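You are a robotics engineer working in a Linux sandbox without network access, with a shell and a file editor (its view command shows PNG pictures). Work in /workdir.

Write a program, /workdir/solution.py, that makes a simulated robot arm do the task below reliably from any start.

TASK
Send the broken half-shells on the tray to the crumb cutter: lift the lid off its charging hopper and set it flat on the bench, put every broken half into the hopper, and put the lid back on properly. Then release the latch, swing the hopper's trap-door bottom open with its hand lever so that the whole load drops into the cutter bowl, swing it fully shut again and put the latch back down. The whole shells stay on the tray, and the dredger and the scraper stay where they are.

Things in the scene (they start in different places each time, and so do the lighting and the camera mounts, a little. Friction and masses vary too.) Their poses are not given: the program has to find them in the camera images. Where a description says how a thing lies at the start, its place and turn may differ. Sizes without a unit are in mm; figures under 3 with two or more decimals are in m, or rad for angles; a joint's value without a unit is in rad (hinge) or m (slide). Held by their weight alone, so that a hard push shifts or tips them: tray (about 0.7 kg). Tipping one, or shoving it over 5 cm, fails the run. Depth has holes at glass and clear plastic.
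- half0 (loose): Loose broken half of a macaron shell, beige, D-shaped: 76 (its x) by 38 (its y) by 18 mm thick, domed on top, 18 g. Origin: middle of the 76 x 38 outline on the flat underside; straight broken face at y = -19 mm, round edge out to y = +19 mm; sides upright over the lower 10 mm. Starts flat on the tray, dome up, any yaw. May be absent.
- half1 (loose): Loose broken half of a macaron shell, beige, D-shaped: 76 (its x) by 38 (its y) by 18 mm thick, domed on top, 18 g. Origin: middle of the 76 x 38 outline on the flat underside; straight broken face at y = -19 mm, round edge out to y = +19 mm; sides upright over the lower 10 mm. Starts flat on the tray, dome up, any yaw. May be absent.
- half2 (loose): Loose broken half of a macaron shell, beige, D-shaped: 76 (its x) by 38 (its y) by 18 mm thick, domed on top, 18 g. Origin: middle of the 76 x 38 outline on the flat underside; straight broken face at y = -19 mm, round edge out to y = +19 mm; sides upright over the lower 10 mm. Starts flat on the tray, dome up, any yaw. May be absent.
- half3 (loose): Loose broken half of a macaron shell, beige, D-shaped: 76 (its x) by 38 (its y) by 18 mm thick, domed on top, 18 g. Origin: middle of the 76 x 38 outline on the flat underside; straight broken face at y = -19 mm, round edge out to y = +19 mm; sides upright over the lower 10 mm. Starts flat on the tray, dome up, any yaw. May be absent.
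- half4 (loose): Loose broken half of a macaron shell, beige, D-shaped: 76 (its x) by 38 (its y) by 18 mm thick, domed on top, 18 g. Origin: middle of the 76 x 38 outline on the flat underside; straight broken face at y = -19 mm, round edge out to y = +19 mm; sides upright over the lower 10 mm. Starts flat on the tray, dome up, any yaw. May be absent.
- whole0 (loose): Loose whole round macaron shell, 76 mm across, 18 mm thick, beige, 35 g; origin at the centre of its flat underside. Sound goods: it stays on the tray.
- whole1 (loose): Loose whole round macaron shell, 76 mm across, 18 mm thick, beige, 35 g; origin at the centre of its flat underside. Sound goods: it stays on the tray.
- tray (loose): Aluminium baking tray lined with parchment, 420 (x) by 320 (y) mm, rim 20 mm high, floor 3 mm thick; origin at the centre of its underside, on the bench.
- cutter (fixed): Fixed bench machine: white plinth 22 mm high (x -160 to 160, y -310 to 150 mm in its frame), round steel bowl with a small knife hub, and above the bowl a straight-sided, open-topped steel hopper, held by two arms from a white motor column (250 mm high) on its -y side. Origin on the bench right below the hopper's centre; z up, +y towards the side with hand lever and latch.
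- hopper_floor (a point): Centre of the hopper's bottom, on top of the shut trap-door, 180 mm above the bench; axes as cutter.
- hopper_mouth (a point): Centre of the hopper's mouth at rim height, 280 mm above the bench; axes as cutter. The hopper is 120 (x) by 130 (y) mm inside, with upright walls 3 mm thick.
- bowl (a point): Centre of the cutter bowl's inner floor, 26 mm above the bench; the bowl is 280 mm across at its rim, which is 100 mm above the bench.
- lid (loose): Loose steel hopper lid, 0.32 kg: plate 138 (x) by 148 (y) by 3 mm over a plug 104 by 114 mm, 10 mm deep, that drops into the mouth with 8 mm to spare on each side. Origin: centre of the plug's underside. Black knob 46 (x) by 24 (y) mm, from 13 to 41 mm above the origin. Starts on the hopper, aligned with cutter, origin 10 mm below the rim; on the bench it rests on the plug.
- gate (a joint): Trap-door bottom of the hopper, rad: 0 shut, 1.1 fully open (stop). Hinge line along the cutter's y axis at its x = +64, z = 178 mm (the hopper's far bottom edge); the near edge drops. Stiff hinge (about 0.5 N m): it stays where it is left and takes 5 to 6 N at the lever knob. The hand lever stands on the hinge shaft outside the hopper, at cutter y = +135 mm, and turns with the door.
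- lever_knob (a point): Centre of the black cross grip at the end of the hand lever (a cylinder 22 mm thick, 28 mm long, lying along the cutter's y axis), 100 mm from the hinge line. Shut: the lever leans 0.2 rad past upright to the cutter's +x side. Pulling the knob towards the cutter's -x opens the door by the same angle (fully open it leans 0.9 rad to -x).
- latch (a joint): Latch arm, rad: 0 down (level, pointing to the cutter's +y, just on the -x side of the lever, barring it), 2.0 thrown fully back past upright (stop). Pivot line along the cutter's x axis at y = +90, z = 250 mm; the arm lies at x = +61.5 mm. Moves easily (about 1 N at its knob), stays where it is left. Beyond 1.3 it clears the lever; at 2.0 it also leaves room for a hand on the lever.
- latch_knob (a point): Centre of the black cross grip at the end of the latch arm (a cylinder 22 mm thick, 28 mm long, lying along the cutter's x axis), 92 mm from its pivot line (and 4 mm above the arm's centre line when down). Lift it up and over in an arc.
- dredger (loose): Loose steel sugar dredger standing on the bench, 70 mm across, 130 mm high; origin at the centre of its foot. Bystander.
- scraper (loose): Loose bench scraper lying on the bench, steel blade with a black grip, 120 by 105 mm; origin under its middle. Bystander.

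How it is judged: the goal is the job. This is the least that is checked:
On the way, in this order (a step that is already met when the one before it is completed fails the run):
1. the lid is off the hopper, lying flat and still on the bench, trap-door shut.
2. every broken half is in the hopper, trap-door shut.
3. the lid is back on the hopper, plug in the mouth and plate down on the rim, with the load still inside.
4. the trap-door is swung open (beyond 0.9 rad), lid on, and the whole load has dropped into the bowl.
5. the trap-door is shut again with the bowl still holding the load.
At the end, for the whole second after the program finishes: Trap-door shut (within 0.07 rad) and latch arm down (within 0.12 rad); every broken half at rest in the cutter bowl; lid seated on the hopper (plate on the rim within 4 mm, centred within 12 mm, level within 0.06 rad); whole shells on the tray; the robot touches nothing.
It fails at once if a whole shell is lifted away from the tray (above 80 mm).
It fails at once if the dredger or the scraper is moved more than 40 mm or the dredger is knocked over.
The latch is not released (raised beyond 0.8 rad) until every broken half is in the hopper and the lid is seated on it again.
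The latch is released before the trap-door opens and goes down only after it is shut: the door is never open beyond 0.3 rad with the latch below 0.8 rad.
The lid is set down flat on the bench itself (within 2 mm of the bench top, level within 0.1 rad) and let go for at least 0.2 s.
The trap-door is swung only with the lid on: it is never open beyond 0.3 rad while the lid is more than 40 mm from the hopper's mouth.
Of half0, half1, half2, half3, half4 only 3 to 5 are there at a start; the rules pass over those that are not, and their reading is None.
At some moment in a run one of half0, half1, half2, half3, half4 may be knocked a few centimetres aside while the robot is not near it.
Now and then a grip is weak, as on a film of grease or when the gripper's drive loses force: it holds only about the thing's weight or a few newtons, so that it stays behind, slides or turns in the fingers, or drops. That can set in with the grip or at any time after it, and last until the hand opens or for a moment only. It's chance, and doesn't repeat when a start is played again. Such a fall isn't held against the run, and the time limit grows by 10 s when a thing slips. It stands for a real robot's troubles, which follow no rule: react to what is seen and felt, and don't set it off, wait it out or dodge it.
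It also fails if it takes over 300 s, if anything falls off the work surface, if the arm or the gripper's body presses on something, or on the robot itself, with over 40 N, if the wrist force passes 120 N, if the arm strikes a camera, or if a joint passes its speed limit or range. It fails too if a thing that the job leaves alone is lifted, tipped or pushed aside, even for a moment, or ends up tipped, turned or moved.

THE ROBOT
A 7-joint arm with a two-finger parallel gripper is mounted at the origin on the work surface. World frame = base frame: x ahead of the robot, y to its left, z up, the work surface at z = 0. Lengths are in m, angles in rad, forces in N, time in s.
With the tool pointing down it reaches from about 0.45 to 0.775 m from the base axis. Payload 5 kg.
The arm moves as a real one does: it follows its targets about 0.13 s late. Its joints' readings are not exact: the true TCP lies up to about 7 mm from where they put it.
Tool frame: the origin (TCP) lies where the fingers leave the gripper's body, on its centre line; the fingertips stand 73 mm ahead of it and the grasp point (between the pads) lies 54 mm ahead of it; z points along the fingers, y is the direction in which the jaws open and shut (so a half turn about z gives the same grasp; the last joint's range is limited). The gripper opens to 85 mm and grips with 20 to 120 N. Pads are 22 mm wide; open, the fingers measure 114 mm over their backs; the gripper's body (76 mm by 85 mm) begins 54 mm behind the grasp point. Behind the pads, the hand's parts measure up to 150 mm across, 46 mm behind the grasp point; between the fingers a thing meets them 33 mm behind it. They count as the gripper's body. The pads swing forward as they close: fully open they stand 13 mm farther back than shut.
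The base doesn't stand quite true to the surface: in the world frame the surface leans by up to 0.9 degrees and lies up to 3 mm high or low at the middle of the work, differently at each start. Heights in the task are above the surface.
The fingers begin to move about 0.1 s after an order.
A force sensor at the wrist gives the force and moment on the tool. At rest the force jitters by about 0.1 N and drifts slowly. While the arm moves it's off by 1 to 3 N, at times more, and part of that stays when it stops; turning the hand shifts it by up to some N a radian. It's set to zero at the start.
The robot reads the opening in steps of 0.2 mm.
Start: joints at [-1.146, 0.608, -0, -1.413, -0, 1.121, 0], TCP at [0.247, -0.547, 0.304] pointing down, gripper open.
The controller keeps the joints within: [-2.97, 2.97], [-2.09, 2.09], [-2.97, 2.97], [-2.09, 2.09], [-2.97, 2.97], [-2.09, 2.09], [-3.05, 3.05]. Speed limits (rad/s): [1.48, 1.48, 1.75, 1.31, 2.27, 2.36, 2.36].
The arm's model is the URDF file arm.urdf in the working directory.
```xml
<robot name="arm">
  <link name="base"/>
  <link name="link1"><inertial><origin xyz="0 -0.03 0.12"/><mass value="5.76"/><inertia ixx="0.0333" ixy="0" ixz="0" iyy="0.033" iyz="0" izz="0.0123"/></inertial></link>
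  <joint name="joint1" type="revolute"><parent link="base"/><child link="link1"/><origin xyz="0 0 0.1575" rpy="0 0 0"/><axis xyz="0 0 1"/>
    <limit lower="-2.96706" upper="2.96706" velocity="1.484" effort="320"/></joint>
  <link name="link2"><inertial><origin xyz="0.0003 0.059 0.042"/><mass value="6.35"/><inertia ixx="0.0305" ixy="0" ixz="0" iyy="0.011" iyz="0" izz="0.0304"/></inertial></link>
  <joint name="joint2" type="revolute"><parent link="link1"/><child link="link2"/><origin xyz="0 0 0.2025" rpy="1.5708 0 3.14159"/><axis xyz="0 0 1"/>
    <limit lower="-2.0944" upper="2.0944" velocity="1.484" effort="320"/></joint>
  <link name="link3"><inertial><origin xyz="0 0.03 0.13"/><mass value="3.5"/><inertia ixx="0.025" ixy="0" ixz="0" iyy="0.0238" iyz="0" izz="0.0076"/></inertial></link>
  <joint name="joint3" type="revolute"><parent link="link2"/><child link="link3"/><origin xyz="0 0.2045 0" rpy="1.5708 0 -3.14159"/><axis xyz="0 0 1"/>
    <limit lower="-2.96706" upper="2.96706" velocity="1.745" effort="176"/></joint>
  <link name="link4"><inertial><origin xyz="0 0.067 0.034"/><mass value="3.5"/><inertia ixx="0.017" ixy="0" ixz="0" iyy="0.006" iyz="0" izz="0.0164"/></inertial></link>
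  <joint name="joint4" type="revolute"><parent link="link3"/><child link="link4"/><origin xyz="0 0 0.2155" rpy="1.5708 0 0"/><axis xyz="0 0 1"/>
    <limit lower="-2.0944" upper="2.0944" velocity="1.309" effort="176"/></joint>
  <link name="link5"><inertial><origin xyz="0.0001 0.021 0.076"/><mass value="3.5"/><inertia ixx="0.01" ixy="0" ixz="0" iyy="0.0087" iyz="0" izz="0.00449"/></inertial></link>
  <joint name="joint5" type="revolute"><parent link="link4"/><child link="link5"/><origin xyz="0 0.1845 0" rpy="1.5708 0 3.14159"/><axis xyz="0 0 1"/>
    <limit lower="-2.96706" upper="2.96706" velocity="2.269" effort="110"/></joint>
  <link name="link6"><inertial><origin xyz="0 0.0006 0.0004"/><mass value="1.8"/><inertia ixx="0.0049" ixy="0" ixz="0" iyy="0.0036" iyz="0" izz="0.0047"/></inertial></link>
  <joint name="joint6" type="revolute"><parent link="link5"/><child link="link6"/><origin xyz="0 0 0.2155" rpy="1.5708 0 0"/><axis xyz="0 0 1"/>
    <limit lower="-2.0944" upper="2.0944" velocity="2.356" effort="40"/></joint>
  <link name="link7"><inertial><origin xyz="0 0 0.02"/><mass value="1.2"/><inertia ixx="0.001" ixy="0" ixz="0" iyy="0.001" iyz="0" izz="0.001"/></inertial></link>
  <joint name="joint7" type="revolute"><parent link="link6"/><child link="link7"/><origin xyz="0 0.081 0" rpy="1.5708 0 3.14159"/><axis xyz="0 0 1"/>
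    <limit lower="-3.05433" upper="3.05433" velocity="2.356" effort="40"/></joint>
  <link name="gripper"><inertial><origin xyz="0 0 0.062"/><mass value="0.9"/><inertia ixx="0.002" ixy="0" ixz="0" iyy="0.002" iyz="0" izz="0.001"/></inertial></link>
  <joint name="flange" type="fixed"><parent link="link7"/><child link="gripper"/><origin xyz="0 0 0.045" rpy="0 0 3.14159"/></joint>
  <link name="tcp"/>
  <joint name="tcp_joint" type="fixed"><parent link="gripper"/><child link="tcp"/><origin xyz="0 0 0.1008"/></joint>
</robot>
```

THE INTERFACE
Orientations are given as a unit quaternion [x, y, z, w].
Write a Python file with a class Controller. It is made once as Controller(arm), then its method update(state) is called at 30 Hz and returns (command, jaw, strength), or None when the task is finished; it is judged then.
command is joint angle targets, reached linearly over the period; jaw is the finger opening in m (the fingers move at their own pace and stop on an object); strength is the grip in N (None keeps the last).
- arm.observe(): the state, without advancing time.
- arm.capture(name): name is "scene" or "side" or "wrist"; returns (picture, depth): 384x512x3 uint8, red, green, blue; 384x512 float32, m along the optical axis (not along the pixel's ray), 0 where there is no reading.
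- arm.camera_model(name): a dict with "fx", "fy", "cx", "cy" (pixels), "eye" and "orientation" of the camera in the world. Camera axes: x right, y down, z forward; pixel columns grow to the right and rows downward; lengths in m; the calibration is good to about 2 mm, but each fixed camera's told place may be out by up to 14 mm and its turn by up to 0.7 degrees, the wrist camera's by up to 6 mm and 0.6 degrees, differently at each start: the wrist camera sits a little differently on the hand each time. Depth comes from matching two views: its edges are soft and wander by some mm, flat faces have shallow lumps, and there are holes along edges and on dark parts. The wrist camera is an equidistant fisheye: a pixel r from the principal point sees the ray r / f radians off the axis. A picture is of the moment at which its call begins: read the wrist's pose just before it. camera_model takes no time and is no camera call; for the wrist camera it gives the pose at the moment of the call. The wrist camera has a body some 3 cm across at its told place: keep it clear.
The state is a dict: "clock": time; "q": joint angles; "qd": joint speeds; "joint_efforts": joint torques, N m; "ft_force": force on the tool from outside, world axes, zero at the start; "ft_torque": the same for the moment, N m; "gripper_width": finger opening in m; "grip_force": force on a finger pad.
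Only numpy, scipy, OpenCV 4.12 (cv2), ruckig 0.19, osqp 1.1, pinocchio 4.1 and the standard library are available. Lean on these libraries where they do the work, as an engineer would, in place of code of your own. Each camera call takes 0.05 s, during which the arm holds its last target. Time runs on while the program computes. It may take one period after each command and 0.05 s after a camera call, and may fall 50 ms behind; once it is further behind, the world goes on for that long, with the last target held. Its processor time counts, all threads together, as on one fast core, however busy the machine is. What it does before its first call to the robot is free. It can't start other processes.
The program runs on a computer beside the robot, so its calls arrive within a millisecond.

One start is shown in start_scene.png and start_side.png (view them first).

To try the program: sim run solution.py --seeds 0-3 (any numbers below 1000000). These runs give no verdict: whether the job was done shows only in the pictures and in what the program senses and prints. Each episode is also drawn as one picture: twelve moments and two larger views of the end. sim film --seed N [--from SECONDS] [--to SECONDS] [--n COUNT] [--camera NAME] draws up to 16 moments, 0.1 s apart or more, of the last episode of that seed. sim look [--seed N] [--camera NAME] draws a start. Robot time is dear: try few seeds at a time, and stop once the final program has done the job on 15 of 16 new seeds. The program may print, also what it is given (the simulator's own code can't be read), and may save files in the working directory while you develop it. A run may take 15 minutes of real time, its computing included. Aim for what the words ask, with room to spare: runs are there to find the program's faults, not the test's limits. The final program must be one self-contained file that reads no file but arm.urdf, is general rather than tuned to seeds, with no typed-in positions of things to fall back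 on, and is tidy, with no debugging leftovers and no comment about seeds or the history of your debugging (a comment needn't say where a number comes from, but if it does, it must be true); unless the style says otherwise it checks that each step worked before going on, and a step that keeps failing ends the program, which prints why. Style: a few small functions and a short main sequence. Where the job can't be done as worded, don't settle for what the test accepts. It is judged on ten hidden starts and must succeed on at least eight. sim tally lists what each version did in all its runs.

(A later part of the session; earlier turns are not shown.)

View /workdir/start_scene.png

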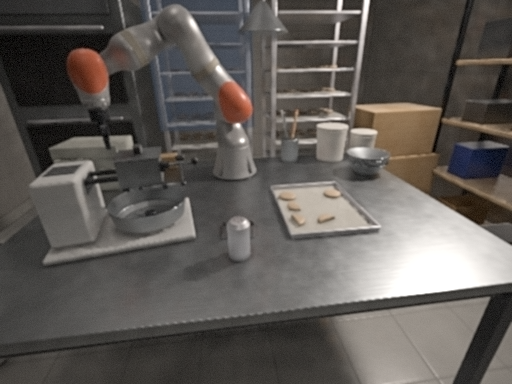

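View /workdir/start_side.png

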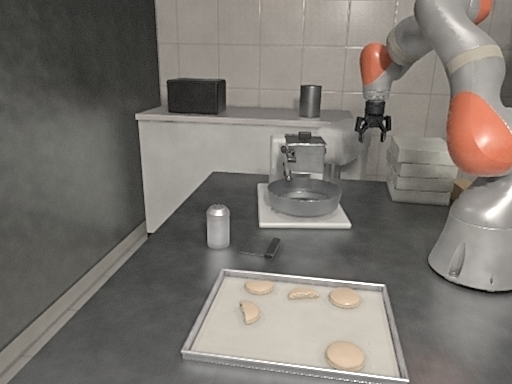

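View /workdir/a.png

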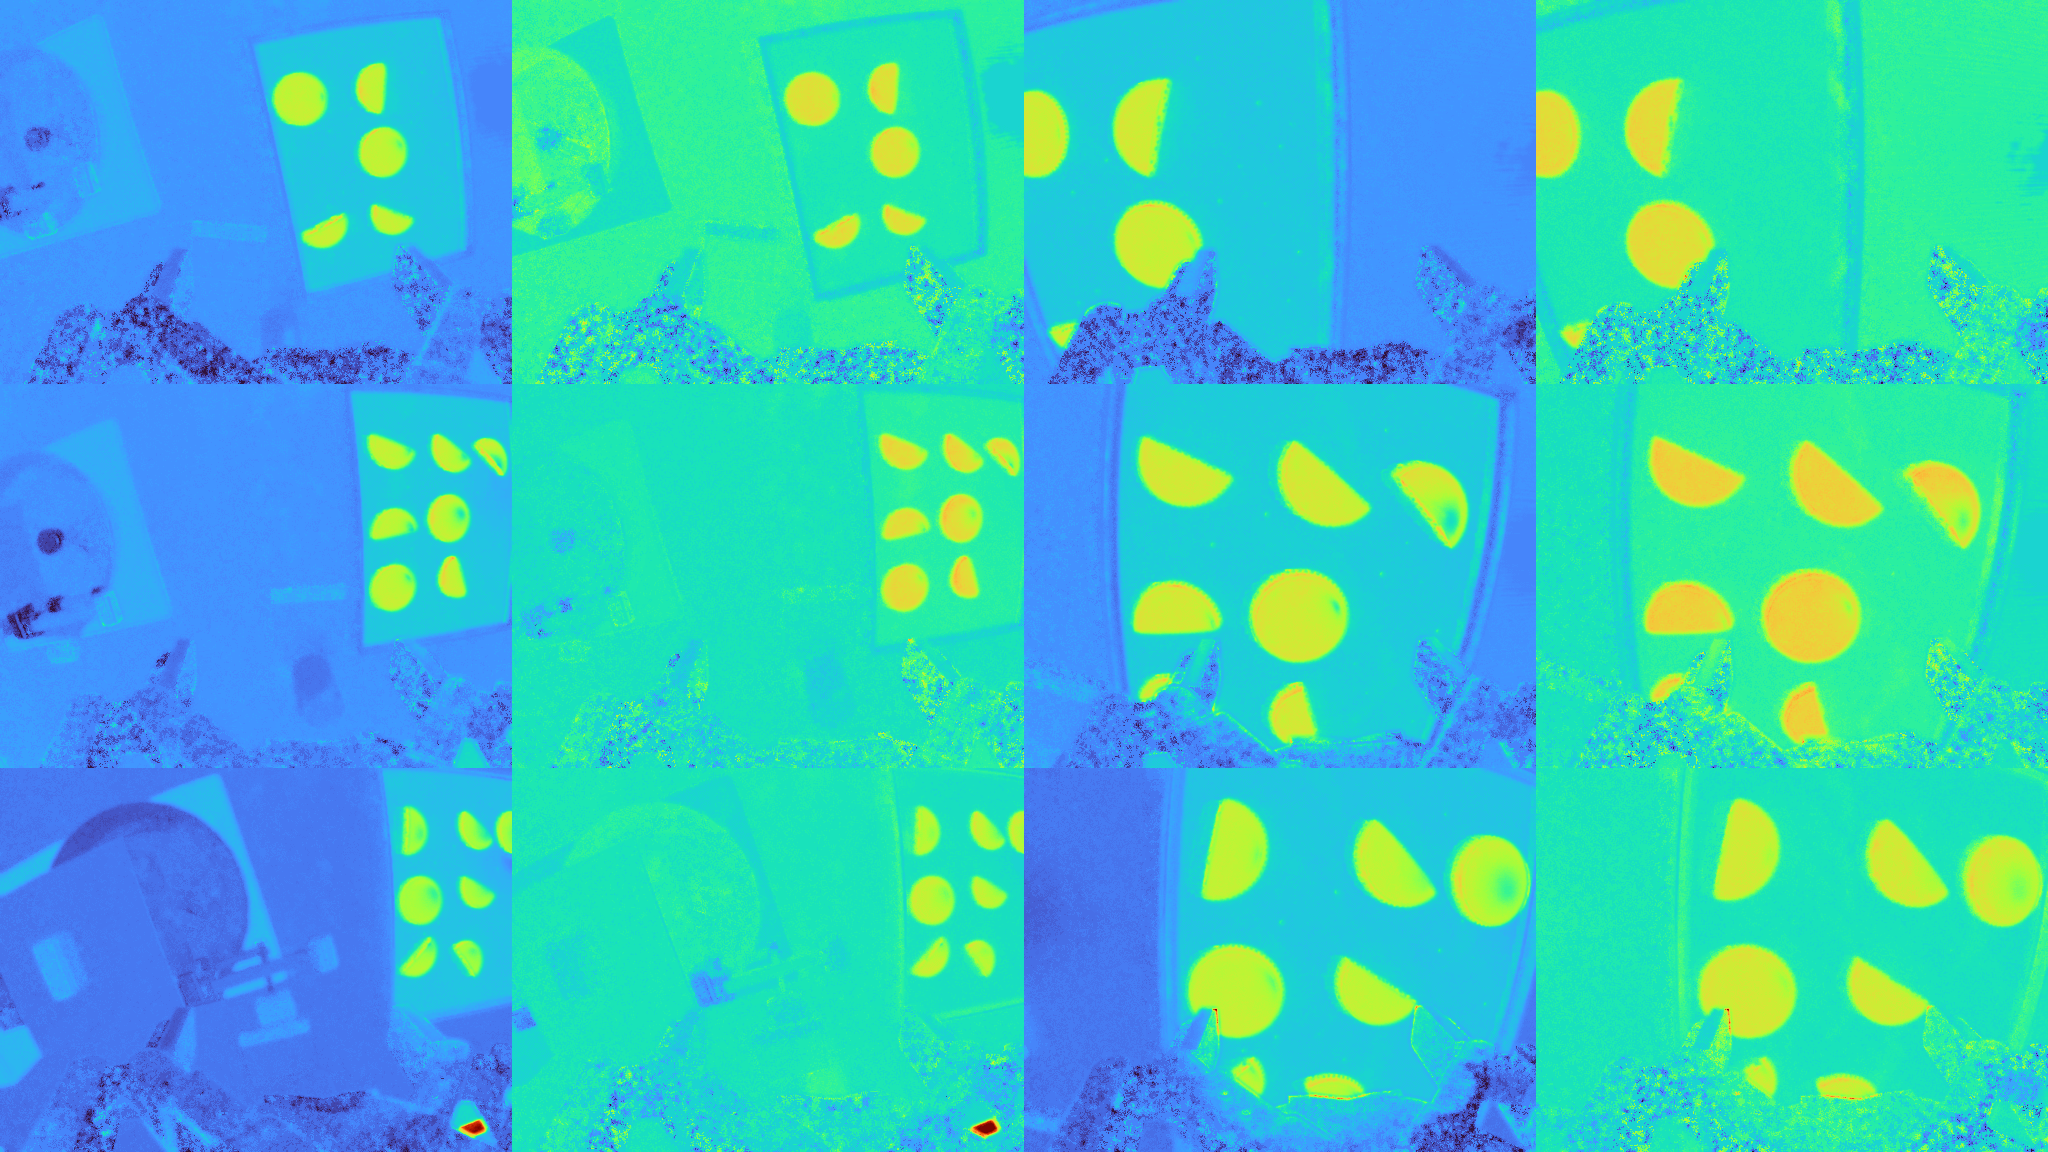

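```bash
cd /workdir; cat > solution.py <<'E'
"""Send the broken half-shells on the tray through the hopper to the crumb cutter.

Steps are generators that yield once per control period; `job` is the main sequence.
A hand pose is [x, y, z, yaw, tilt_x, tilt_y]: the place of the shut fingertips, the
heading of the camera side of the hand, and a rotation vector that leans it off vertical.
"""
from collections import namedtuple

import cv2
import numpy as np
import pinocchio as pin
from scipy import ndimage

cv2.setNumThreads(1)

DT = 1 / 30
TIPS = 0.073                    # TCP to the shut fingertips
OPEN = 0.085
JOINT_SPEED = np.array([1.48, 1.48, 1.75, 1.31, 2.27, 2.36, 2.36])
JOINT_RANGE = np.array([2.97, 2.09, 2.97, 2.09, 2.97, 2.09, 3.05]) - 0.02
TRAVEL_Z = 0.37                 # fingertip height that clears everything on the bench
CELL = 0.002                    # cell of the plan-view maps
TRIES = 4

RIM_Z = 0.280
PLATE_Z = 0.283                 # top of the seated lid's plate
PLATE_SIZE = (0.138, 0.148)
PLUG_TO_PLATE = 0.013
LID_KNOB_SIZE = (0.046, 0.024)
LID_KNOB_HEIGHT = 0.028
BOWL_RADIUS = 0.140
GRIP_RADIUS, GRIP_LENGTH = 0.011, 0.028

# A handle's cross grip lies at pivot + exp(angle * axis) * spoke, in the cutter's frame.
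Handle = namedtuple("Handle", "name pivot axis spoke stop force")
LATCH = Handle("latch", np.array([0.0615, 0.090, 0.250]), np.array([1.0, 0, 0]),
               np.array([0, 0.092, 0.004]), stop=2.0, force=20)
LEVER = Handle("lever", np.array([0.064, 0.135, 0.178]), np.array([0, -1.0, 0]),
               0.1 * np.array([np.sin(0.2), 0, np.cos(0.2)]), stop=1.1, force=30)

View = namedtuple("View", "points height warmth")
Shell = namedtuple("Shell", "centre heading length width points")


class Failure(Exception):
    """A step that cannot be completed."""


# ---------------------------------------------------------------- geometry

def turn_z(angle):
    return pin.exp3(np.array([0.0, 0.0, angle]))


def wrap(angle, period=2 * np.pi):
    return (angle + period / 2) % period - period / 2


def bearing(point):
    return np.arctan2(point[1], point[0])


def to_frame(frame, points):
    return (points - frame.translation) @ frame.rotation


def near(points, centre, radius):
    return np.hypot(points[:, 0] - centre[0], points[:, 1] - centre[1]) < radius


def tilt_of(normal):
    """The small rotation vector (x, y) that takes the vertical to `normal`."""
    return np.array([-normal[1], normal[0]])


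def make_frame(origin, yaw, normal):
    return pin.SE3(pin.exp3(np.r_[tilt_of(normal), 0]) @ turn_z(yaw), np.array(origin))


def hand_pose(point, yaw, tilt=(0.0, 0.0)):
    return np.r_[point, yaw, tilt]


def hand_rotation(pose):
    return pin.exp3(np.r_[pose[4:], 0]) @ turn_z(pose[3]) @ np.diag([1.0, -1, -1])


def easy_yaw(yaw, point):
    """Of the two yaws that give the same grasp, the one nearer the wrist's mid-range."""
    return bearing(point) + wrap(yaw - bearing(point), np.pi)


def pose_on(frame, offset, turn=0.0):
    """Hand pose square to a frame, with the fingertips at `offset` in it."""
    point = frame.act(np.array(offset, float))
    yaw = easy_yaw(bearing(frame.rotation[:, 0]) + turn, frame.translation)
    return hand_pose(point, yaw, tilt_of(frame.rotation[:, 2]))


def raised(pose, distance):
    """The pose drawn back along the fingers."""
    return np.r_[pose[:3] - distance * hand_rotation(pose)[:, 2], pose[3:]]


def overhead(pose, z):
    """Upright pose at height z, above `pose` or as near to that as the arm reaches."""
    rise = z - 0.060                               # wrist centre over the shoulder
    radius = np.hypot(*pose[:2])
    reach = np.clip(radius, np.sqrt(max(0.425 ** 2 - rise ** 2, 0.1)), np.sqrt(0.80 ** 2 - rise ** 2))
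    return hand_pose(np.r_[pose[:2] * reach / radius, z], pose[3])


def blend(a, b, share):
    """Pose between a and b, on a path that curves round the base."""
    def polar(pose):
        return np.r_[np.hypot(*pose[:2]), bearing(pose), pose[2:]]
    p = polar(a) + share * (polar(b) - polar(a))
    return np.r_[p[0] * np.cos(p[1]), p[0] * np.sin(p[1]), p[2:]]


def smooth_steps(duration):
    """Minimum-jerk progress from 0 to 1, one value per period."""
    t = np.linspace(0, 1, int(np.ceil(duration / DT)) + 1)[1:]
    return t ** 3 * (10 - 15 * t + 6 * t * t)


# ---------------------------------------------------------------- robot

class Robot:
    """Kinematics, motion and cameras."""

    def __init__(self, arm):
        self.model = pin.buildModelFromUrdf("arm.urdf")
        self.data = self.model.createData()
        self.tcp = self.model.getFrameId("tcp")
        self.arm = arm
        self.state = arm.observe()
        self.q = np.array(self.state["q"])
        self.pose = hand_pose(self.tips(), self.q[0] - self.q[6])
        self.jaw, self.strength = OPEN, 40
        self.camera_fix = pin.SE3.Identity()       # wrist camera's error, in the tool frame
        self.grey = 0.0                            # warmth of bare steel in this light
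        self.rays = {}

    def say(self, text):
        print(f"{self.state['clock']:6.1f} s  {text}")

    def tool(self, q):
        pin.framesForwardKinematics(self.model, self.data, q)
        return self.data.oMf[self.tcp].copy()

    def tips(self):
        return self.tool(np.array(self.state["q"])).act(np.array([0, 0, TIPS]))

    def force(self):
        return np.array(self.state["ft_force"])

    def width(self):
        return self.state["gripper_width"]

    def solve(self, pose, q):
        """Joint angles for a pose, searched from q with the elbow kept up; None if out of reach."""
        rotation = hand_rotation(pose)
        target = pose[:3] - TIPS * rotation[:, 2]
        q, free = q.copy(), [0, 1, 3, 4, 5, 6]
        q[6] = np.clip(bearing(pose) - pose[3], -3, 3)
        for _ in range(40):
            tool = self.tool(q)
            error = np.r_[target - tool.translation, pin.log3(rotation @ tool.rotation.T)]
            if error @ error < 1e-11:
                return q if np.all(np.abs(q) < JOINT_RANGE) else None
            jac = pin.computeFrameJacobian(self.model, self.data, q, self.tcp, pin.LOCAL_WORLD_ALIGNED)[:, free]
            q[free] += np.clip(np.linalg.solve(jac.T @ jac + 1e-6 * np.eye(6), jac.T @ error), -0.3, 0.3)
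        return None

    def reaches(self, poses):
        return all(self.solve(pose, self.q) is not None for pose in poses)

    def command(self, pose):
        q = self.solve(pose, self.q)
        if q is None:
            raise Failure(f"the arm cannot reach {pose[:3].round(3)}")
        step = 0.85 * JOINT_SPEED * DT
        self.q, self.pose = np.clip(q, self.q - step, self.q + step), pose

    def wait(self, seconds):
        for _ in range(round(seconds / DT)):
            yield

    def duration(self, goal, speed):
        """Time for a move that keeps to the fingertip speed and well within the joints' limits."""
        path = [self.solve(blend(self.pose, goal, s), self.q) for s in np.linspace(0, 1, 7)]
        if any(q is None for q in path):
            raise Failure(f"the arm cannot get to {goal[:3].round(3)}")
        joint_time = (6 * np.abs(np.diff(path, axis=0)) / (0.7 * JOINT_SPEED)).max()
        distance = np.linalg.norm(goal[:3] - self.pose[:3])
        return max(1.875 * max(joint_time, distance / speed), np.sqrt(5.8 * distance / 2.0), 0.3)

    def move(self, goal, speed=0.6, until=None):
        """Move to a pose; returns True if `until` cut the move short."""
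        start = self.pose
        for share in smooth_steps(self.duration(goal, speed)):
            if until and until():
                return True
            self.command(blend(start, goal, share))
            yield
        return False

    def travel(self, goal, z=TRAVEL_Z, speed=0.6):
        """Go up to height z, across, and down to a pose."""
        if self.pose[2] < z - 0.02:
            yield from self.move(overhead(self.pose, z), speed)
        if goal[2] < z - 0.02:
            yield from self.move(overhead(goal, z), speed)
        yield from self.move(goal, speed)

    def feel(self, distance, speed=0.012, limit=4.0):
        """Advance along the fingers; returns the fingertips' place at contact, or None."""
        yield from self.wait(0.25)
        start, rest, along = self.pose, self.force(), hand_rotation(self.pose)[:, 2]
        steps = np.r_[np.arange(0, distance, speed * DT), np.full(6, distance)]
        for depth in steps:
            if (rest - self.force()) @ along > limit:
                contact = self.tips()
                self.command(np.r_[contact, start[3:]])
                return contact
            self.command(raised(start, -depth))
            yield
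        return None

    def fingers(self, opening, strength=None):
        """Move the fingers and wait until they stand still."""
        self.jaw, self.strength = opening, strength or self.strength
        yield from self.wait(0.25)
        for _ in range(15):
            before = self.width()
            yield from self.wait(0.1)
            if abs(self.width() - before) < 0.0005:
                break

    def capture(self, name):
        """A camera's readings as world points with their heights over the bench and colour warmth."""
        model = self.arm.camera_model(name)
        tool = self.tool(np.array(self.arm.observe()["q"]))
        picture, depth = self.arm.capture(name)
        camera = pin.XYZQUATToSE3(np.r_[model["eye"], model["orientation"]])
        if name not in self.rays:
            self.rays[name] = pixel_rays(model, depth.shape, fisheye=name == "wrist")
        depth = cv2.medianBlur(depth, 3)
        good = depth > 0
        if name == "wrist":
            camera = tool * self.camera_fix * tool.inverse() * camera
            own_hand = cv2.dilate((good & (depth < 0.165)).astype(np.uint8), np.ones((11, 11)))
            jump = cv2.morphologyEx(depth, cv2.MORPH_GRADIENT, np.ones((3, 3)))
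            good &= (own_hand == 0) & (jump < 0.05 * depth)
        points = (self.rays[name][good] * depth[good, None]) @ camera.rotation.T + camera.translation
        red, _, blue = cv2.blur(picture, (3, 3))[good].astype(np.float32).T
        bench = fit_plane(points[::13], np.zeros(3), (0.03, 0.015, 0.006, 0.003, 0.002))
        return View(points, above(points, bench), (red - blue) / (red + blue + 20) - self.grey)

    def look(self, pose, z=TRAVEL_Z):
        yield from self.travel(pose, z)
        yield from self.wait(0.35)
        return self.capture("wrist")


# ---------------------------------------------------------------- vision

def pixel_rays(model, shape, fisheye):
    """Each pixel's ray, scaled to unit depth."""
    rows, cols = np.indices(shape)
    x, y = (cols - model["cx"]) / model["fx"], (rows - model["cy"]) / model["fy"]
    angle = np.maximum(np.hypot(x, y), 1e-9)
    scale = np.tan(angle) / angle if fisheye else 1
    return np.dstack([x * scale, y * scale, np.ones(shape)])


def above(points, plane):
    return points[:, 2] - points[:, :2] @ plane[:2] - plane[2]


def fit_plane(points, plane, bands):
    """Refit z = a x + b y + c to the points within ever narrower bands about it."""
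    for band in bands:
        inliers = points[np.abs(above(points, plane)) < band]
        if len(inliers) > 50:
            plane = np.linalg.lstsq(np.c_[inliers[:, :2], np.ones(len(inliers))], inliers[:, 2], rcond=None)[0]
    return plane


def merge(views):
    return View(*(np.concatenate(field) for field in zip(*views)))


def crop(view, keep):
    return View(*(field[keep] for field in view))


def plan_map(points, values, cell=CELL):
    """Highest value in each cell of a plan view (-inf if empty), the points' cells, and cell (0, 0)'s centre."""
    corner = points[:, :2].min(axis=0) - 4 * cell
    cells = tuple(np.rint((points[:, :2] - corner) / cell).astype(int).T)
    grid = np.full((cells[0].max() + 5, cells[1].max() + 5), -np.inf, np.float32)
    np.maximum.at(grid, cells, values.astype(np.float32))
    return grid, cells, corner


def outline(points):
    """Centre, long-side heading, length and width of the narrowest rectangle round the points."""
    headings = np.radians(np.arange(0, 180, 0.25))
    hull = cv2.convexHull(points[:, :2].astype(np.float32))[:, 0]
    across = hull @ np.array([-np.sin(headings), np.cos(headings)])
    heading = headings[np.ptp(across, axis=0).argmin()]
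    axes = turn_z(heading)[:2, :2]
    local = hull @ axes
    return axes @ (local.max(axis=0) + local.min(axis=0)) / 2, heading, *np.ptp(local, axis=0)


def find_hopper(view):
    """Rough place of the hopper: something at lid height in the middle of a bowl-sized ring."""
    view = crop(view, near(view.points, (0, 0), 1.0))
    cell = 0.01
    radius = cell * np.hypot(*np.mgrid[-16:17, -16:17])
    score = 1.0
    for low, high, shape in ((0.06, 0.12, np.abs(radius - 0.133) < 0.012), (0.25, 0.32, radius < 0.075)):
        grid, _, corner = plan_map(view.points, (view.height > low) & (view.height < high), cell)
        score = score * cv2.filter2D(np.maximum(grid, 0), -1, shape / shape.sum())
    if score.max() < 0.15:
        raise Failure("the cutter is not to be seen")
    return corner + cell * np.array(np.unravel_index(score.argmax(), score.shape))


def find_lid(view):
    """Frame in the middle of the top of the lid's plate (x along the knob, either way), or None."""
    points = view.points[(view.height > -0.02) & (view.height < 0.35) & near(view.points, (0, 0), 1.0)]
    top, cells, _ = plan_map(points, points[:, 2])
    ground = cv2.erode(np.where(np.isfinite(top), top, 1).astype(np.float32), np.ones((21, 21)))
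    proud = ((top - ground > 0.021) & (top - ground < 0.045)).astype(np.uint8)
    proud = cv2.morphologyEx(cv2.morphologyEx(proud, cv2.MORPH_CLOSE, np.ones((3, 3))), cv2.MORPH_OPEN, np.ones((5, 5)))
    count, labels, stats, _ = cv2.connectedComponentsWithStats(proud)
    for label in range(1, count):
        if 0.0006 < stats[label, cv2.CC_STAT_AREA] * CELL ** 2 < 0.002:
            lid = fit_lid(points, np.median(points[labels[cells] == label], axis=0))
            if lid is not None:
                return lid
    return None


def fit_lid(points, knob_top):
    """The lid's frame if the things round `knob_top` have the lid's shape, else None."""
    points = points[near(points, knob_top, 0.125)]
    middle = points[near(points, knob_top, 0.06)]
    plane = fit_plane(middle, np.array([0, 0, knob_top[2] - LID_KNOB_HEIGHT]), (0.012, 0.006, 0.003, 0.002))
    knob = middle[np.abs(above(middle, plane) - LID_KNOB_HEIGHT) < 0.005]
    if len(knob) < 40 or np.mean(np.abs(above(middle, plane)) < 0.003) < 0.5:
        return None
    centre, heading, *size = outline(knob)
    if np.abs(np.subtract(size, LID_KNOB_SIZE)).max() > 0.009:
        return None
    inside = np.abs((points[:, :2] - centre) @ turn_z(heading)[:2, :2]).max(axis=1) < 0.088
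    plate = points[inside & (np.abs(above(points, plane)) < 0.003)]
    plate_centre, plate_heading, *size = outline(plate)
    if np.abs(np.subtract(size[::-1], PLATE_SIZE)).max() < 0.007:
        centre, heading = plate_centre, plate_heading + np.pi / 2
    plane = fit_plane(plate, plane, (0.003, 0.002))
    normal = np.r_[-plane[:2], 1]
    return make_frame(np.r_[centre, plane @ np.r_[centre, 1]], heading, normal / np.linalg.norm(normal))


def is_beige(view):
    return (view.warmth > 0.075) & (view.warmth < 0.25) & (view.height > 0.003) & (view.height < 0.33)


def find_shells(view):
    """The beige things in reach; touching ones are parted by taking out the fattest first."""
    points = view.points[is_beige(view) & near(view.points, (0, 0), 0.9) & ~near(view.points, (0, 0), 0.2)]
    if len(points) < 30:
        return []
    grid, cells, _ = plan_map(points, points[:, 2])
    mask = cv2.morphologyEx(np.isfinite(grid).astype(np.uint8), cv2.MORPH_CLOSE, np.ones((3, 3)))
    mask = ndimage.binary_fill_holes(mask).astype(np.uint8)
    gaps = []
    while True:
        inset = cv2.distanceTransform(mask, cv2.DIST_L2, 5) * CELL
        if inset.max() < 0.0075:
            break
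        labels, _ = ndimage.label(inset > 0.8 * inset.max())
        core = labels == labels.flat[inset.argmax()]
        gap = cv2.distanceTransform((~core).astype(np.uint8), cv2.DIST_L2, 5) * CELL - 0.8 * inset.max()
        mask[gap < 0.004] = 0
        gaps.append(gap[cells])
    shells = []
    for index, gap in enumerate(gaps):
        own = points[(np.argmin(gaps, axis=0) == index) & (gap < 0.012)]
        if len(own) >= 30:
            shells.append(Shell(*outline(own), own))
    return shells


def find_halves(view, wholes=()):
    """The shells of a half's size that are not at the place of a whole one."""
    return [s for s in find_shells(view) if s.width < 0.056 and 0.03 < s.length < 0.10
            and all(np.linalg.norm(s.centre - whole.centre) > 0.035 for whole in wholes)]


def find_lid_spot(view, cutter):
    """Frame of the lid's plate for a roomy, reachable, bare patch of bench near the cutter."""
    view = crop(view, near(view.points, (0, 0), 1.0))
    cell = 0.005
    top, _, corner = plan_map(to_frame(cutter, view.points), np.abs(view.height), cell)
    top = np.where(np.isfinite(top), top, cv2.dilate(top, np.ones((3, 3))))

    def room(free):
        return cv2.distanceTransform(np.pad(free, 1).astype(np.uint8), cv2.DIST_C, 3)[1:-1, 1:-1] * cell

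    clear = room(np.isfinite(top) & (top < 0.007))
    labels, _ = ndimage.label(clear > 0.025)
    bench = labels == np.bincount(labels[labels > 0]).argmax()     # leaves out the tray's floor
    local = corner + cell * np.argwhere(bench)
    spots = np.c_[local, np.zeros(len(local))] @ cutter.rotation.T + cutter.translation
    margin = np.minimum(clear, room(top < 0.08) - 0.03)[bench] - PLATE_SIZE[1] / 2
    margin[near(spots, (0, 0), 0.45) | ~near(spots, (0, 0), 0.74)] = -1
    best = (np.minimum(margin, 0.04) - 0.03 * np.linalg.norm(local, axis=1)).argmax()
    if margin[best] < 0.012:
        raise Failure("there is no room for the lid on the bench")
    around = view.points[near(view.points, spots[best], 0.05)]
    return pin.SE3(cutter.rotation, np.r_[spots[best, :2], np.median(around[:, 2]) + PLUG_TO_PLATE])


def grip_place(handle, angle):
    return handle.pivot + pin.exp3(angle * handle.axis) @ handle.spoke


def find_handle(view, cutter, handle):
    """A handle's angle, and how far its cross grip lies along the axis from where it should."""
    offsets = to_frame(cutter, view.points) - handle.pivot
    along = offsets @ handle.axis
    flat = offsets - np.outer(along, handle.axis)
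    keep = (np.abs(along) < 0.02) & (np.abs(np.linalg.norm(flat, axis=1) - np.linalg.norm(handle.spoke)) < 0.02)
    along, flat = along[keep], flat[keep]
    off_stem = np.abs(along) > 0.007

    def misfit(angle):
        return np.linalg.norm(flat - (grip_place(handle, angle) - handle.pivot), axis=1) - GRIP_RADIUS

    angles = np.arange(-0.15, handle.stop + 0.15, 0.01)
    scores = [np.exp(-(misfit(angle)[off_stem] / 0.003) ** 2).sum() for angle in angles]
    if max(scores) < 30:
        raise Failure(f"the {handle.name}'s grip is not to be seen")
    angle = angles[np.argmax(scores)]
    return angle, np.percentile(along[np.abs(misfit(angle)) < 0.003], [3, 97]).mean()


# ---------------------------------------------------------------- looking round

def aim(point, yaw, z):
    """Hand pose at height z that shows `point` ahead of the fingers."""
    return overhead(hand_pose(np.r_[point[:2], z] - turn_z(yaw) @ [0.04, 0.015, 0], yaw), z)


def locate_cutter(robot):
    """The cutter's frame. Views of the lid from four sides also show the wrist camera's error."""
    rough = find_hopper(merge([robot.capture("scene"), robot.capture("side")]))
    views, lids, tools = [], [], []
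    for turn in np.pi * np.array([-0.75, -0.25, 0.25, 0.75]):
        view = yield from robot.look(aim(rough, bearing(rough) + turn, TRAVEL_Z + 0.03))
        lid = find_lid(crop(view, near(view.points, rough, 0.2)))
        if lid is None:
            raise Failure("the lid is not to be seen on the hopper")
        views.append(view), lids.append(lid), tools.append(robot.tool(robot.q))

    seen = merge(views)
    centre = np.mean([lid.translation for lid in lids], axis=0)
    normal = np.mean([lid.rotation[:, 2] for lid in lids], axis=0)
    yaw = np.angle(np.sum([np.exp(2j * bearing(lid.rotation[:, 0])) for lid in lids])) / 2
    tall = to_frame(make_frame(centre, yaw, normal), seen.points[seen.height > 0.15])
    column = tall[(np.abs(tall[:, 0]) < 0.04) & (np.abs(np.abs(tall[:, 1]) - 0.2) < 0.1)]
    if np.median(column[:, 1]) > 0:
        yaw += np.pi
    true = make_frame(centre, yaw, normal)

    errors = []
    for lid, tool in zip(lids, tools):
        told = make_frame(lid.translation, yaw, lid.rotation[:, 2])
        errors.append(pin.log6(tool.inverse() * true * told.inverse() * tool).vector)
    robot.camera_fix = pin.exp6(np.mean(errors, axis=0))
    robot.grey = np.median(seen.warmth[near(seen.points, centre, 0.06)])

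    error = yield from touch_lid_knob(robot, true)
    robot.camera_fix = pin.SE3(np.eye(3), np.array([0, 0, -error])) * robot.camera_fix
    cutter = true * pin.SE3(np.eye(3), np.array([0, 0, error - PLATE_Z]))
    robot.say(f"cutter at {cutter.translation.round(3)}, turned {wrap(yaw):.2f} rad; "
              f"wrist camera off by {(1000 * robot.camera_fix.translation).round(1)} mm")
    return cutter


def touch_lid_knob(robot, lid):
    """How much higher the fingertips feel the top of the lid's knob than the camera sees it."""
    top = pose_on(lid, (0, 0, LID_KNOB_HEIGHT))
    robot.jaw = 0.0
    yield from robot.travel(raised(top, 0.012))
    contact = yield from robot.feel(0.026, speed=0.008)
    if contact is None:
        raise Failure("the lid's knob is not where it was seen")
    yield from robot.move(raised(top, 0.03))
    return contact[2] - top[2]


def survey(robot):
    """Sweep the wrist camera over the bench in front of the robot."""
    robot.jaw = OPEN
    bearings = np.linspace(-1.0, 1.2, 7)
    views = []
    for angle in bearings[::-1] if bearing(robot.pose) > 0.1 else bearings:
        point = turn_z(angle) @ [0.58, 0, TRAVEL_Z + 0.04]
        view = yield from robot.look(hand_pose(point, angle - np.pi / 2))
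        views.append(crop(view, near(view.points, point, 0.42)))
    return merge(views)


# ---------------------------------------------------------------- lid

def look_for_lid(robot, expected):
    """The lid's frame, seen at or near an expected one, or else anywhere on the bench."""
    robot.jaw = OPEN
    lid = expected
    for _ in range(TRIES):
        z = lid.translation[2] + 0.115
        pose = aim(lid.translation, pose_on(lid, (0, 0, 0))[3], z)
        view = yield from robot.look(pose, z if np.linalg.norm(pose[:2] - robot.pose[:2]) < 0.06 else TRAVEL_Z)
        seen = find_lid(view)
        if seen is not None and np.linalg.norm(seen.translation - lid.translation) < 0.04:
            return seen
        lid = seen if seen is not None else find_lid((yield from survey(robot)))
        if lid is None:
            break
    raise Failure("the lid is not to be seen lying knob up")


def carry_lid(robot, lid, target):
    """Take the lid by its knob and lower it at `target` until it rests; gives up if it slips out."""
    def lost():
        return robot.width() < LID_KNOB_SIZE[1] - 0.006

    grasp, place = pose_on(lid, (0, 0, 0.005)), pose_on(target, (0, 0, 0.005))
    robot.jaw = 0.06
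    yield from robot.move(raised(grasp, 0.04))
    if (yield from robot.feel(0.04, speed=0.04, limit=6)) is None:
        yield from robot.fingers(0.0, 80)
        z = PLATE_Z + 0.055
        for pose in (overhead(grasp, z), overhead(place, z), raised(place, 0.022)):
            if (yield from robot.move(pose, 0.45, until=lost)):
                robot.say("the lid slipped out of the fingers")
                break
        else:
            yield from robot.feel(0.032)
    yield from robot.fingers(0.06)
    yield from robot.move(raised(robot.pose, 0.045))


def move_lid(robot, source, target, tolerance, where):
    """Move the lid until it is seen lying level at `target`; returns its frame there."""
    lid = yield from look_for_lid(robot, source)
    for _ in range(TRIES):
        yield from carry_lid(robot, lid, target)
        lid = yield from look_for_lid(robot, pin.SE3(target.rotation, np.r_[robot.pose[:2], target.translation[2]]))
        error = target.inverse() * lid
        shift, tilt = error.translation, np.linalg.norm(error.rotation[:2, 2])
        robot.say(f"lid {where}: off by {(1000 * shift).round(1)} mm, tilted {tilt:.3f} rad")
        if np.abs(shift[:2]).max() < tolerance and abs(shift[2]) < 0.004 and tilt < 0.025:
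            return lid
    raise Failure(f"the lid would not lie flat {where}")


# ---------------------------------------------------------------- halves

def hand_clash(points, pose, opening):
    """How many of the points the open hand would meet on its way down to an upright pose."""
    x, y, z = ((points - pose[:3]) @ turn_z(pose[3])).T
    x_abs, gap = np.abs(x), np.abs(y) - opening / 2
    fingers = (x_abs < 0.014) & (gap > -0.002) & (gap < 0.012) & (z > 0.004)
    links = (x_abs < 0.022) & (gap > 0) & (gap < 0.022) & (z > 0.025)
    body = (x_abs < 0.045) & (np.abs(y) < 0.08) & (z > 0.05)
    wrist = (np.hypot(x, y) < 0.095) & (z > 0.12)
    return np.count_nonzero(fingers | links | body | wrist)


def plan_grasp(robot, view, half):
    """A hand pose, an opening and the width to expect for taking a half; None if there is no room."""
    points = view.points[near(view.points, half.centre, 0.15)]
    floor = np.percentile(points[near(points, half.centre, 0.05), 2], 20)
    z = max(floor + 0.002, np.percentile(half.points[:, 2], 95) - 0.022)
    along = turn_z(half.heading)[:2, 0]
    options = [(shift, 0, half.width, spare) for shift in (0, 0.006, -0.006, 0.012, -0.012)
               for spare in (0.020, 0.013, 0.008)]
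    for shift, turn, width, spare in options + [(0, np.pi / 2, half.length, 0.010)]:
        centre, opening = half.centre + shift * along, min(width + spare, OPEN)
        pose = hand_pose(np.r_[centre, z], easy_yaw(half.heading + turn, centre))
        if hand_clash(points, pose, opening) < 10 and robot.reaches([pose]):
            return pose, opening, width
    return None


def pick_half(robot, rough, bench, wholes):
    """Look closely at a half and grip it; returns whether it is held."""
    tallest = bench.points[near(bench.points, rough.centre, 0.16), 2]
    z = max(0.14, np.percentile(tallest, 99.9) + 0.03)
    robot.jaw = OPEN
    view = yield from robot.look(aim(rough.centre, easy_yaw(rough.heading, rough.centre), z))
    halves = find_halves(crop(view, near(view.points, rough.centre, 0.13)), wholes)
    half = min(halves, key=lambda s: np.linalg.norm(s.centre - rough.centre), default=None)
    if half is None or np.linalg.norm(half.centre - rough.centre) > 0.02:
        robot.say("a half is no longer where it was")
        return False
    grasp = plan_grasp(robot, view, half)
    if grasp is None:
        robot.say(f"no room for the hand at the half at {half.centre.round(3)}")
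        return False
    pose, robot.jaw, width = grasp
    yield from robot.travel(raised(pose, 0.026), z)
    contact = yield from robot.feel(0.026, speed=0.035, limit=5)
    if contact is not None:
        yield from robot.move(raised(robot.pose, 0.002))
    yield from robot.fingers(0.0, 30)
    robot.say(f"half at {half.centre.round(3)}, {1000 * width:.0f} mm wide: gripped at {1000 * robot.width():.0f} mm")
    if 0.012 < robot.width() < width + 0.006:
        return True
    yield from robot.fingers(grasp[1])
    return False


def drop_half(robot, cutter, count):
    """Carry the held half into the hopper's mouth, on alternate sides; returns whether it got there."""
    held = robot.width()

    def lost():
        return robot.width() < min(held - 0.008, 0.012)

    z = RIM_Z + 0.05
    release = pose_on(cutter, (0.008 * (-1) ** (count // 2), 0.02 * (-1) ** count, RIM_Z - 0.01))
    for pose in (overhead(robot.pose, z), overhead(release, z), raised(release, 0.018)):
        if (yield from robot.move(pose, until=lost)):
            robot.say("the half slipped out of the fingers")
            return False
    yield from robot.feel(0.018, speed=0.04, limit=5)
    arrived = not lost()
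    yield from robot.fingers(min(robot.width() + 0.008, OPEN))
    yield from robot.move(overhead(release, TRAVEL_Z))
    return arrived


def outside_hopper(view, cutter):
    local = to_frame(cutter, view.points)
    return crop(view, (np.abs(local[:, :2]) > (0.066, 0.071)).any(axis=1) | (local[:, 2] < 0.16))


def load_hopper(robot, cutter, bench):
    """Move halves to the hopper until a survey shows none outside it; returns how many there are."""
    wholes = [shell for shell in find_shells(bench) if shell.width > 0.06]
    halves = find_halves(outside_hopper(bench, cutter), wholes)
    total, count = len(halves), 0
    robot.say(f"{total} halves and {len(wholes)} whole shells")
    for _ in range(TRIES):
        for half in halves:
            if (yield from pick_half(robot, half, bench, wholes)):
                count += yield from drop_half(robot, cutter, count)
        bench = yield from survey(robot)
        halves = find_halves(outside_hopper(bench, cutter), wholes)
        robot.say(f"{count} of {total} halves put in the hopper, {len(halves)} seen outside it")
        if not halves:
            return total
    raise Failure("a half could not be brought to the hopper")


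# ---------------------------------------------------------------- latch and lever

def look_at_handle(robot, cutter, handle):
    robot.jaw = OPEN
    middle = pose_on(cutter, grip_place(handle, handle.stop / 2), turn=bearing(handle.axis) - np.pi / 2)
    view = yield from robot.look(aim(middle, middle[3], TRAVEL_Z + 0.04))
    return find_handle(view, cutter, handle)


def handle_path(robot, cutter, handle, shift):
    """Hand pose by handle angle: pads on the grip's end faces, leaning as little as reach allows."""
    def pose_at(angle, lean):
        pose = pose_on(cutter, grip_place(handle, angle) + shift * handle.axis, turn=bearing(handle.axis) - np.pi / 2)
        pose[4:] += lean * (cutter.rotation @ handle.axis)[:2]
        return raised(pose, -0.013)

    for lean in sorted(np.arange(-0.5, 0.51, 0.1), key=abs):
        if robot.reaches(pose_at(angle, lean) for angle in np.linspace(-0.15, handle.stop + 0.15, 8)):
            return lambda angle: pose_at(angle, lean)
    raise Failure(f"the {handle.name} is out of reach")


def swing(robot, cutter, handle, path, start, end):
    """Follow the arc, yielding to forces across it, until its end, a stop or a slip."""
    rest, give = robot.force(), np.zeros(3)
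    for share in np.r_[smooth_steps(1.0 + 2.0 * abs(end - start)), np.ones(8)]:
        angle = start + share * (end - start)
        tangent = cutter.rotation @ np.cross(handle.axis, grip_place(handle, angle) - handle.pivot)
        tangent *= np.sign(end - start) / np.linalg.norm(tangent)
        force = robot.force() - rest
        if robot.width() < GRIP_LENGTH - 0.005:
            robot.say(f"the {handle.name} slipped out of the fingers")
            break
        if -force @ tangent > 14:
            break
        give += np.clip(0.0002 * (force - (force @ tangent) * tangent), -0.01, 0.01) * DT
        robot.command(path(angle) + np.r_[give, 0, 0, 0])
        yield
    robot.command(np.r_[robot.tips(), robot.pose[3:]])


def set_handle(robot, cutter, handle, goal, tolerance):
    """Swing the latch or the lever until it is seen at the goal angle."""
    for attempt in range(TRIES + 1):
        angle, shift = yield from look_at_handle(robot, cutter, handle)
        robot.say(f"{handle.name} at {angle:.2f} rad, wanted at {goal:.2f}")
        if abs(angle - goal) < tolerance:
            return
        if attempt == TRIES:
            raise Failure(f"the {handle.name} would not go to {goal:.2f} rad")
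        path = handle_path(robot, cutter, handle, shift)
        robot.jaw = GRIP_LENGTH + 0.018
        yield from robot.travel(raised(path(angle), 0.035))
        if (yield from robot.feel(0.035, speed=0.04, limit=6)) is None:
            yield from robot.fingers(0.0, handle.force)
            yield from swing(robot, cutter, handle, path, angle, goal + 0.02 * np.sign(goal - angle))
        yield from robot.fingers(GRIP_LENGTH + 0.018)
        yield from robot.move(raised(robot.pose, 0.04))
        yield from robot.move(overhead(robot.pose, TRAVEL_Z + 0.02))


# ---------------------------------------------------------------- the job

def job(robot):
    cutter = yield from locate_cutter(robot)
    seat = cutter * pin.SE3(np.eye(3), np.array([0, 0, PLATE_Z]))
    bench = yield from survey(robot)

    lid = yield from move_lid(robot, seat, find_lid_spot(bench, cutter), 0.03, "on the bench")
    yield from load_hopper(robot, cutter, bench)
    yield from move_lid(robot, lid, seat, 0.007, "on the hopper")

    yield from set_handle(robot, cutter, LATCH, LATCH.stop, 0.12)
    yield from set_handle(robot, cutter, LEVER, LEVER.stop, 0.10)
    yield from set_handle(robot, cutter, LEVER, 0.0, 0.04)
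    yield from set_handle(robot, cutter, LATCH, 0.0, 0.07)
    robot.say("done")


class Controller:
    def __init__(self, arm):
        self.robot = Robot(arm)
        self.steps = job(self.robot)

    def update(self, state):
        robot = self.robot
        robot.state = state
        try:
            next(self.steps)
        except StopIteration:
            return None
        except Failure as failure:
            robot.say(f"giving up: {failure}")
            return None
        return robot.q, robot.jaw, robot.strength
E
cat > tail.py <<'E'

import pickle as _pk, time as _t
_C=Controller
class _Arm:
    def __init__(s,a): s.a=a;s.caps=[];s.r=None
    def observe(s): return s.a.observe()
    def camera_model(s,n): return s.a.camera_model(n)
    def capture(s,n):
        m=s.a.camera_model(n);st=s.a.observe();r=s.a.capture(n);s.caps.append((st['clock'],n,m,np.array(st['q']),r[0],r[1],s.r.camera_fix.homogeneous,s.r.grey));return r
class Controller(_C):
    def __init__(s,arm):
        s.a=_Arm(arm);super().__init__(s.a);s.a.r=s.robot;s.log=[]
    def update(s,st):
        try: r=super().update(st)
        except Exception:
            import traceback;print(traceback.format_exc());r=None
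        R=s.robot;s.log.append(np.r_[st['clock'],R.tips(),R.pose[:3],st['ft_force'],st['gripper_width'],st['grip_force'],R.jaw,st['ft_torque']])
        if r is None:
            tag='%05d'%(abs(s.a.caps[0][2]['eye'][0])*1e7%1e5);print('tag',tag)
            _pk.dump((s.a.caps,np.array(s.log)),open(f'/workdir/d/r{tag}.pkl','wb'))
        return r
E
cat > dev.sh <<'E'
cd /workdir; cat solution.py tail.py $2 > dev.py; sim run dev.py --seeds $1
E
time bash dev.sh 2
```

```text
seed 2: ran (166.25 s, 0.53 s of it while the program computed)
  peaks (forces smoothed over 0.04 s; joint_speed as a share of its limit): {'wrist_N': 53.18, 'joint_speed': 0.69}
  printed:
      15.5 s  cutter at [ 0.455 -0.382 -0.001], turned 0.06 rad; wrist camera off by [ 4.8 -1.4  2.3] mm
      40.1 s  lid on the bench: off by [ 0.1  0.  -1.2] mm, tilted 0.006 rad
      40.1 s  5 halves and 2 whole shells
      46.5 s  half at [0.438 0.359], 41 mm wide: gripped at 37 mm
      57.6 s  half at [0.525 0.146], 39 mm wide: gripped at 37 mm
      68.7 s  half at [0.64  0.244], 40 mm wide: gripped at 37 mm
      79.9 s  half at [0.438 0.26 ], 40 mm wide: gripped at 37 mm
      91.3 s  half at [0.424 0.157], 39 mm wide: gripped at 37 mm
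     106.8 s  5 of 5 halves put in the hopper, 0 seen outside it
     120.4 s  lid on the hopper: off by [-0.6  0.6  0.1] mm, tilted 0.001 rad
     123.0 s  latch at -0.01 rad, wanted at 2.00
     133.1 s  latch at 1.98 rad, wanted at 2.00
     135.4 s  lever at 0.00 rad, wanted at 1.10
     143.8 s  lever at 1.09 rad, wanted at 1.10
     144.4 s  lever at 1.09 rad, wanted at 0.00
     152.8 s  lever at 0.02 rad, wanted at 0.00
     155.2 s  latch at 1.98 rad, wanted at 0.00
     164.9 s  latch at 0.01 rad, wanted at 0.00
     164.9 s  done
    tag 47179
seed 2 drawn, picture: /workdir/pics/film_10_2.png
1 run

real	5m4.218s
user	0m0.036s
sys	0m0.022s
```

View /workdir/pics/film_10_2.png

```bash
cd /workdir; cat > pl.py <<'E'
import pickle,sys,numpy as np,cv2
caps,L=pickle.load(open(f'd/r{sys.argv[1]}.pkl','rb'))
a,b=(float(sys.argv[2]),float(sys.argv[3])) if len(sys.argv)>2 else (0,L[-1,0])
L=L[(L[:,0]>=a)&(L[:,0]<=b)];W=1800
def panel(cols,lo,hi,name):
    im=np.full((240,W,3),255,np.uint8);Y=lambda v:(235-(v-lo)/(hi-lo)*230)
    for v in np.linspace(lo,hi,5): cv2.line(im,(0,int(Y(v))),(W,int(Y(v))),(220,)*3);cv2.putText(im,f'{v:g}',(0,int(Y(v))+5),0,.4,(0,0,0))
    st=10 if b-a>60 else 1
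    for t in np.arange(np.ceil(a/st)*st,b,st): x=int((t-a)/(b-a)*W);cv2.line(im,(x,0),(x,240),(220,)*3);cv2.putText(im,f'{t:g}',(x,235),0,.4,(0,0,0))
    for c,k in zip(cols,[(0,0,255),(0,150,0),(255,0,0)]): cv2.polylines(im,[np.c_[(L[:,0]-a)/(b-a)*W,Y(c)].astype(np.int32)],False,k)
    cv2.putText(im,name,(60,15),0,.5,(0,0,0));return im
cv2.imwrite('a.png',np.vstack([panel(L[:,7:10].T,-40,40,'F'),panel([L[:,10]*1000,L[:,11],L[:,12]*1000],0,100,'w,grip,jaw'),panel([L[:,3],L[:,6]],0,.4,'z')]))
E
python3 pl.py 47179
```

View /workdir/a.png

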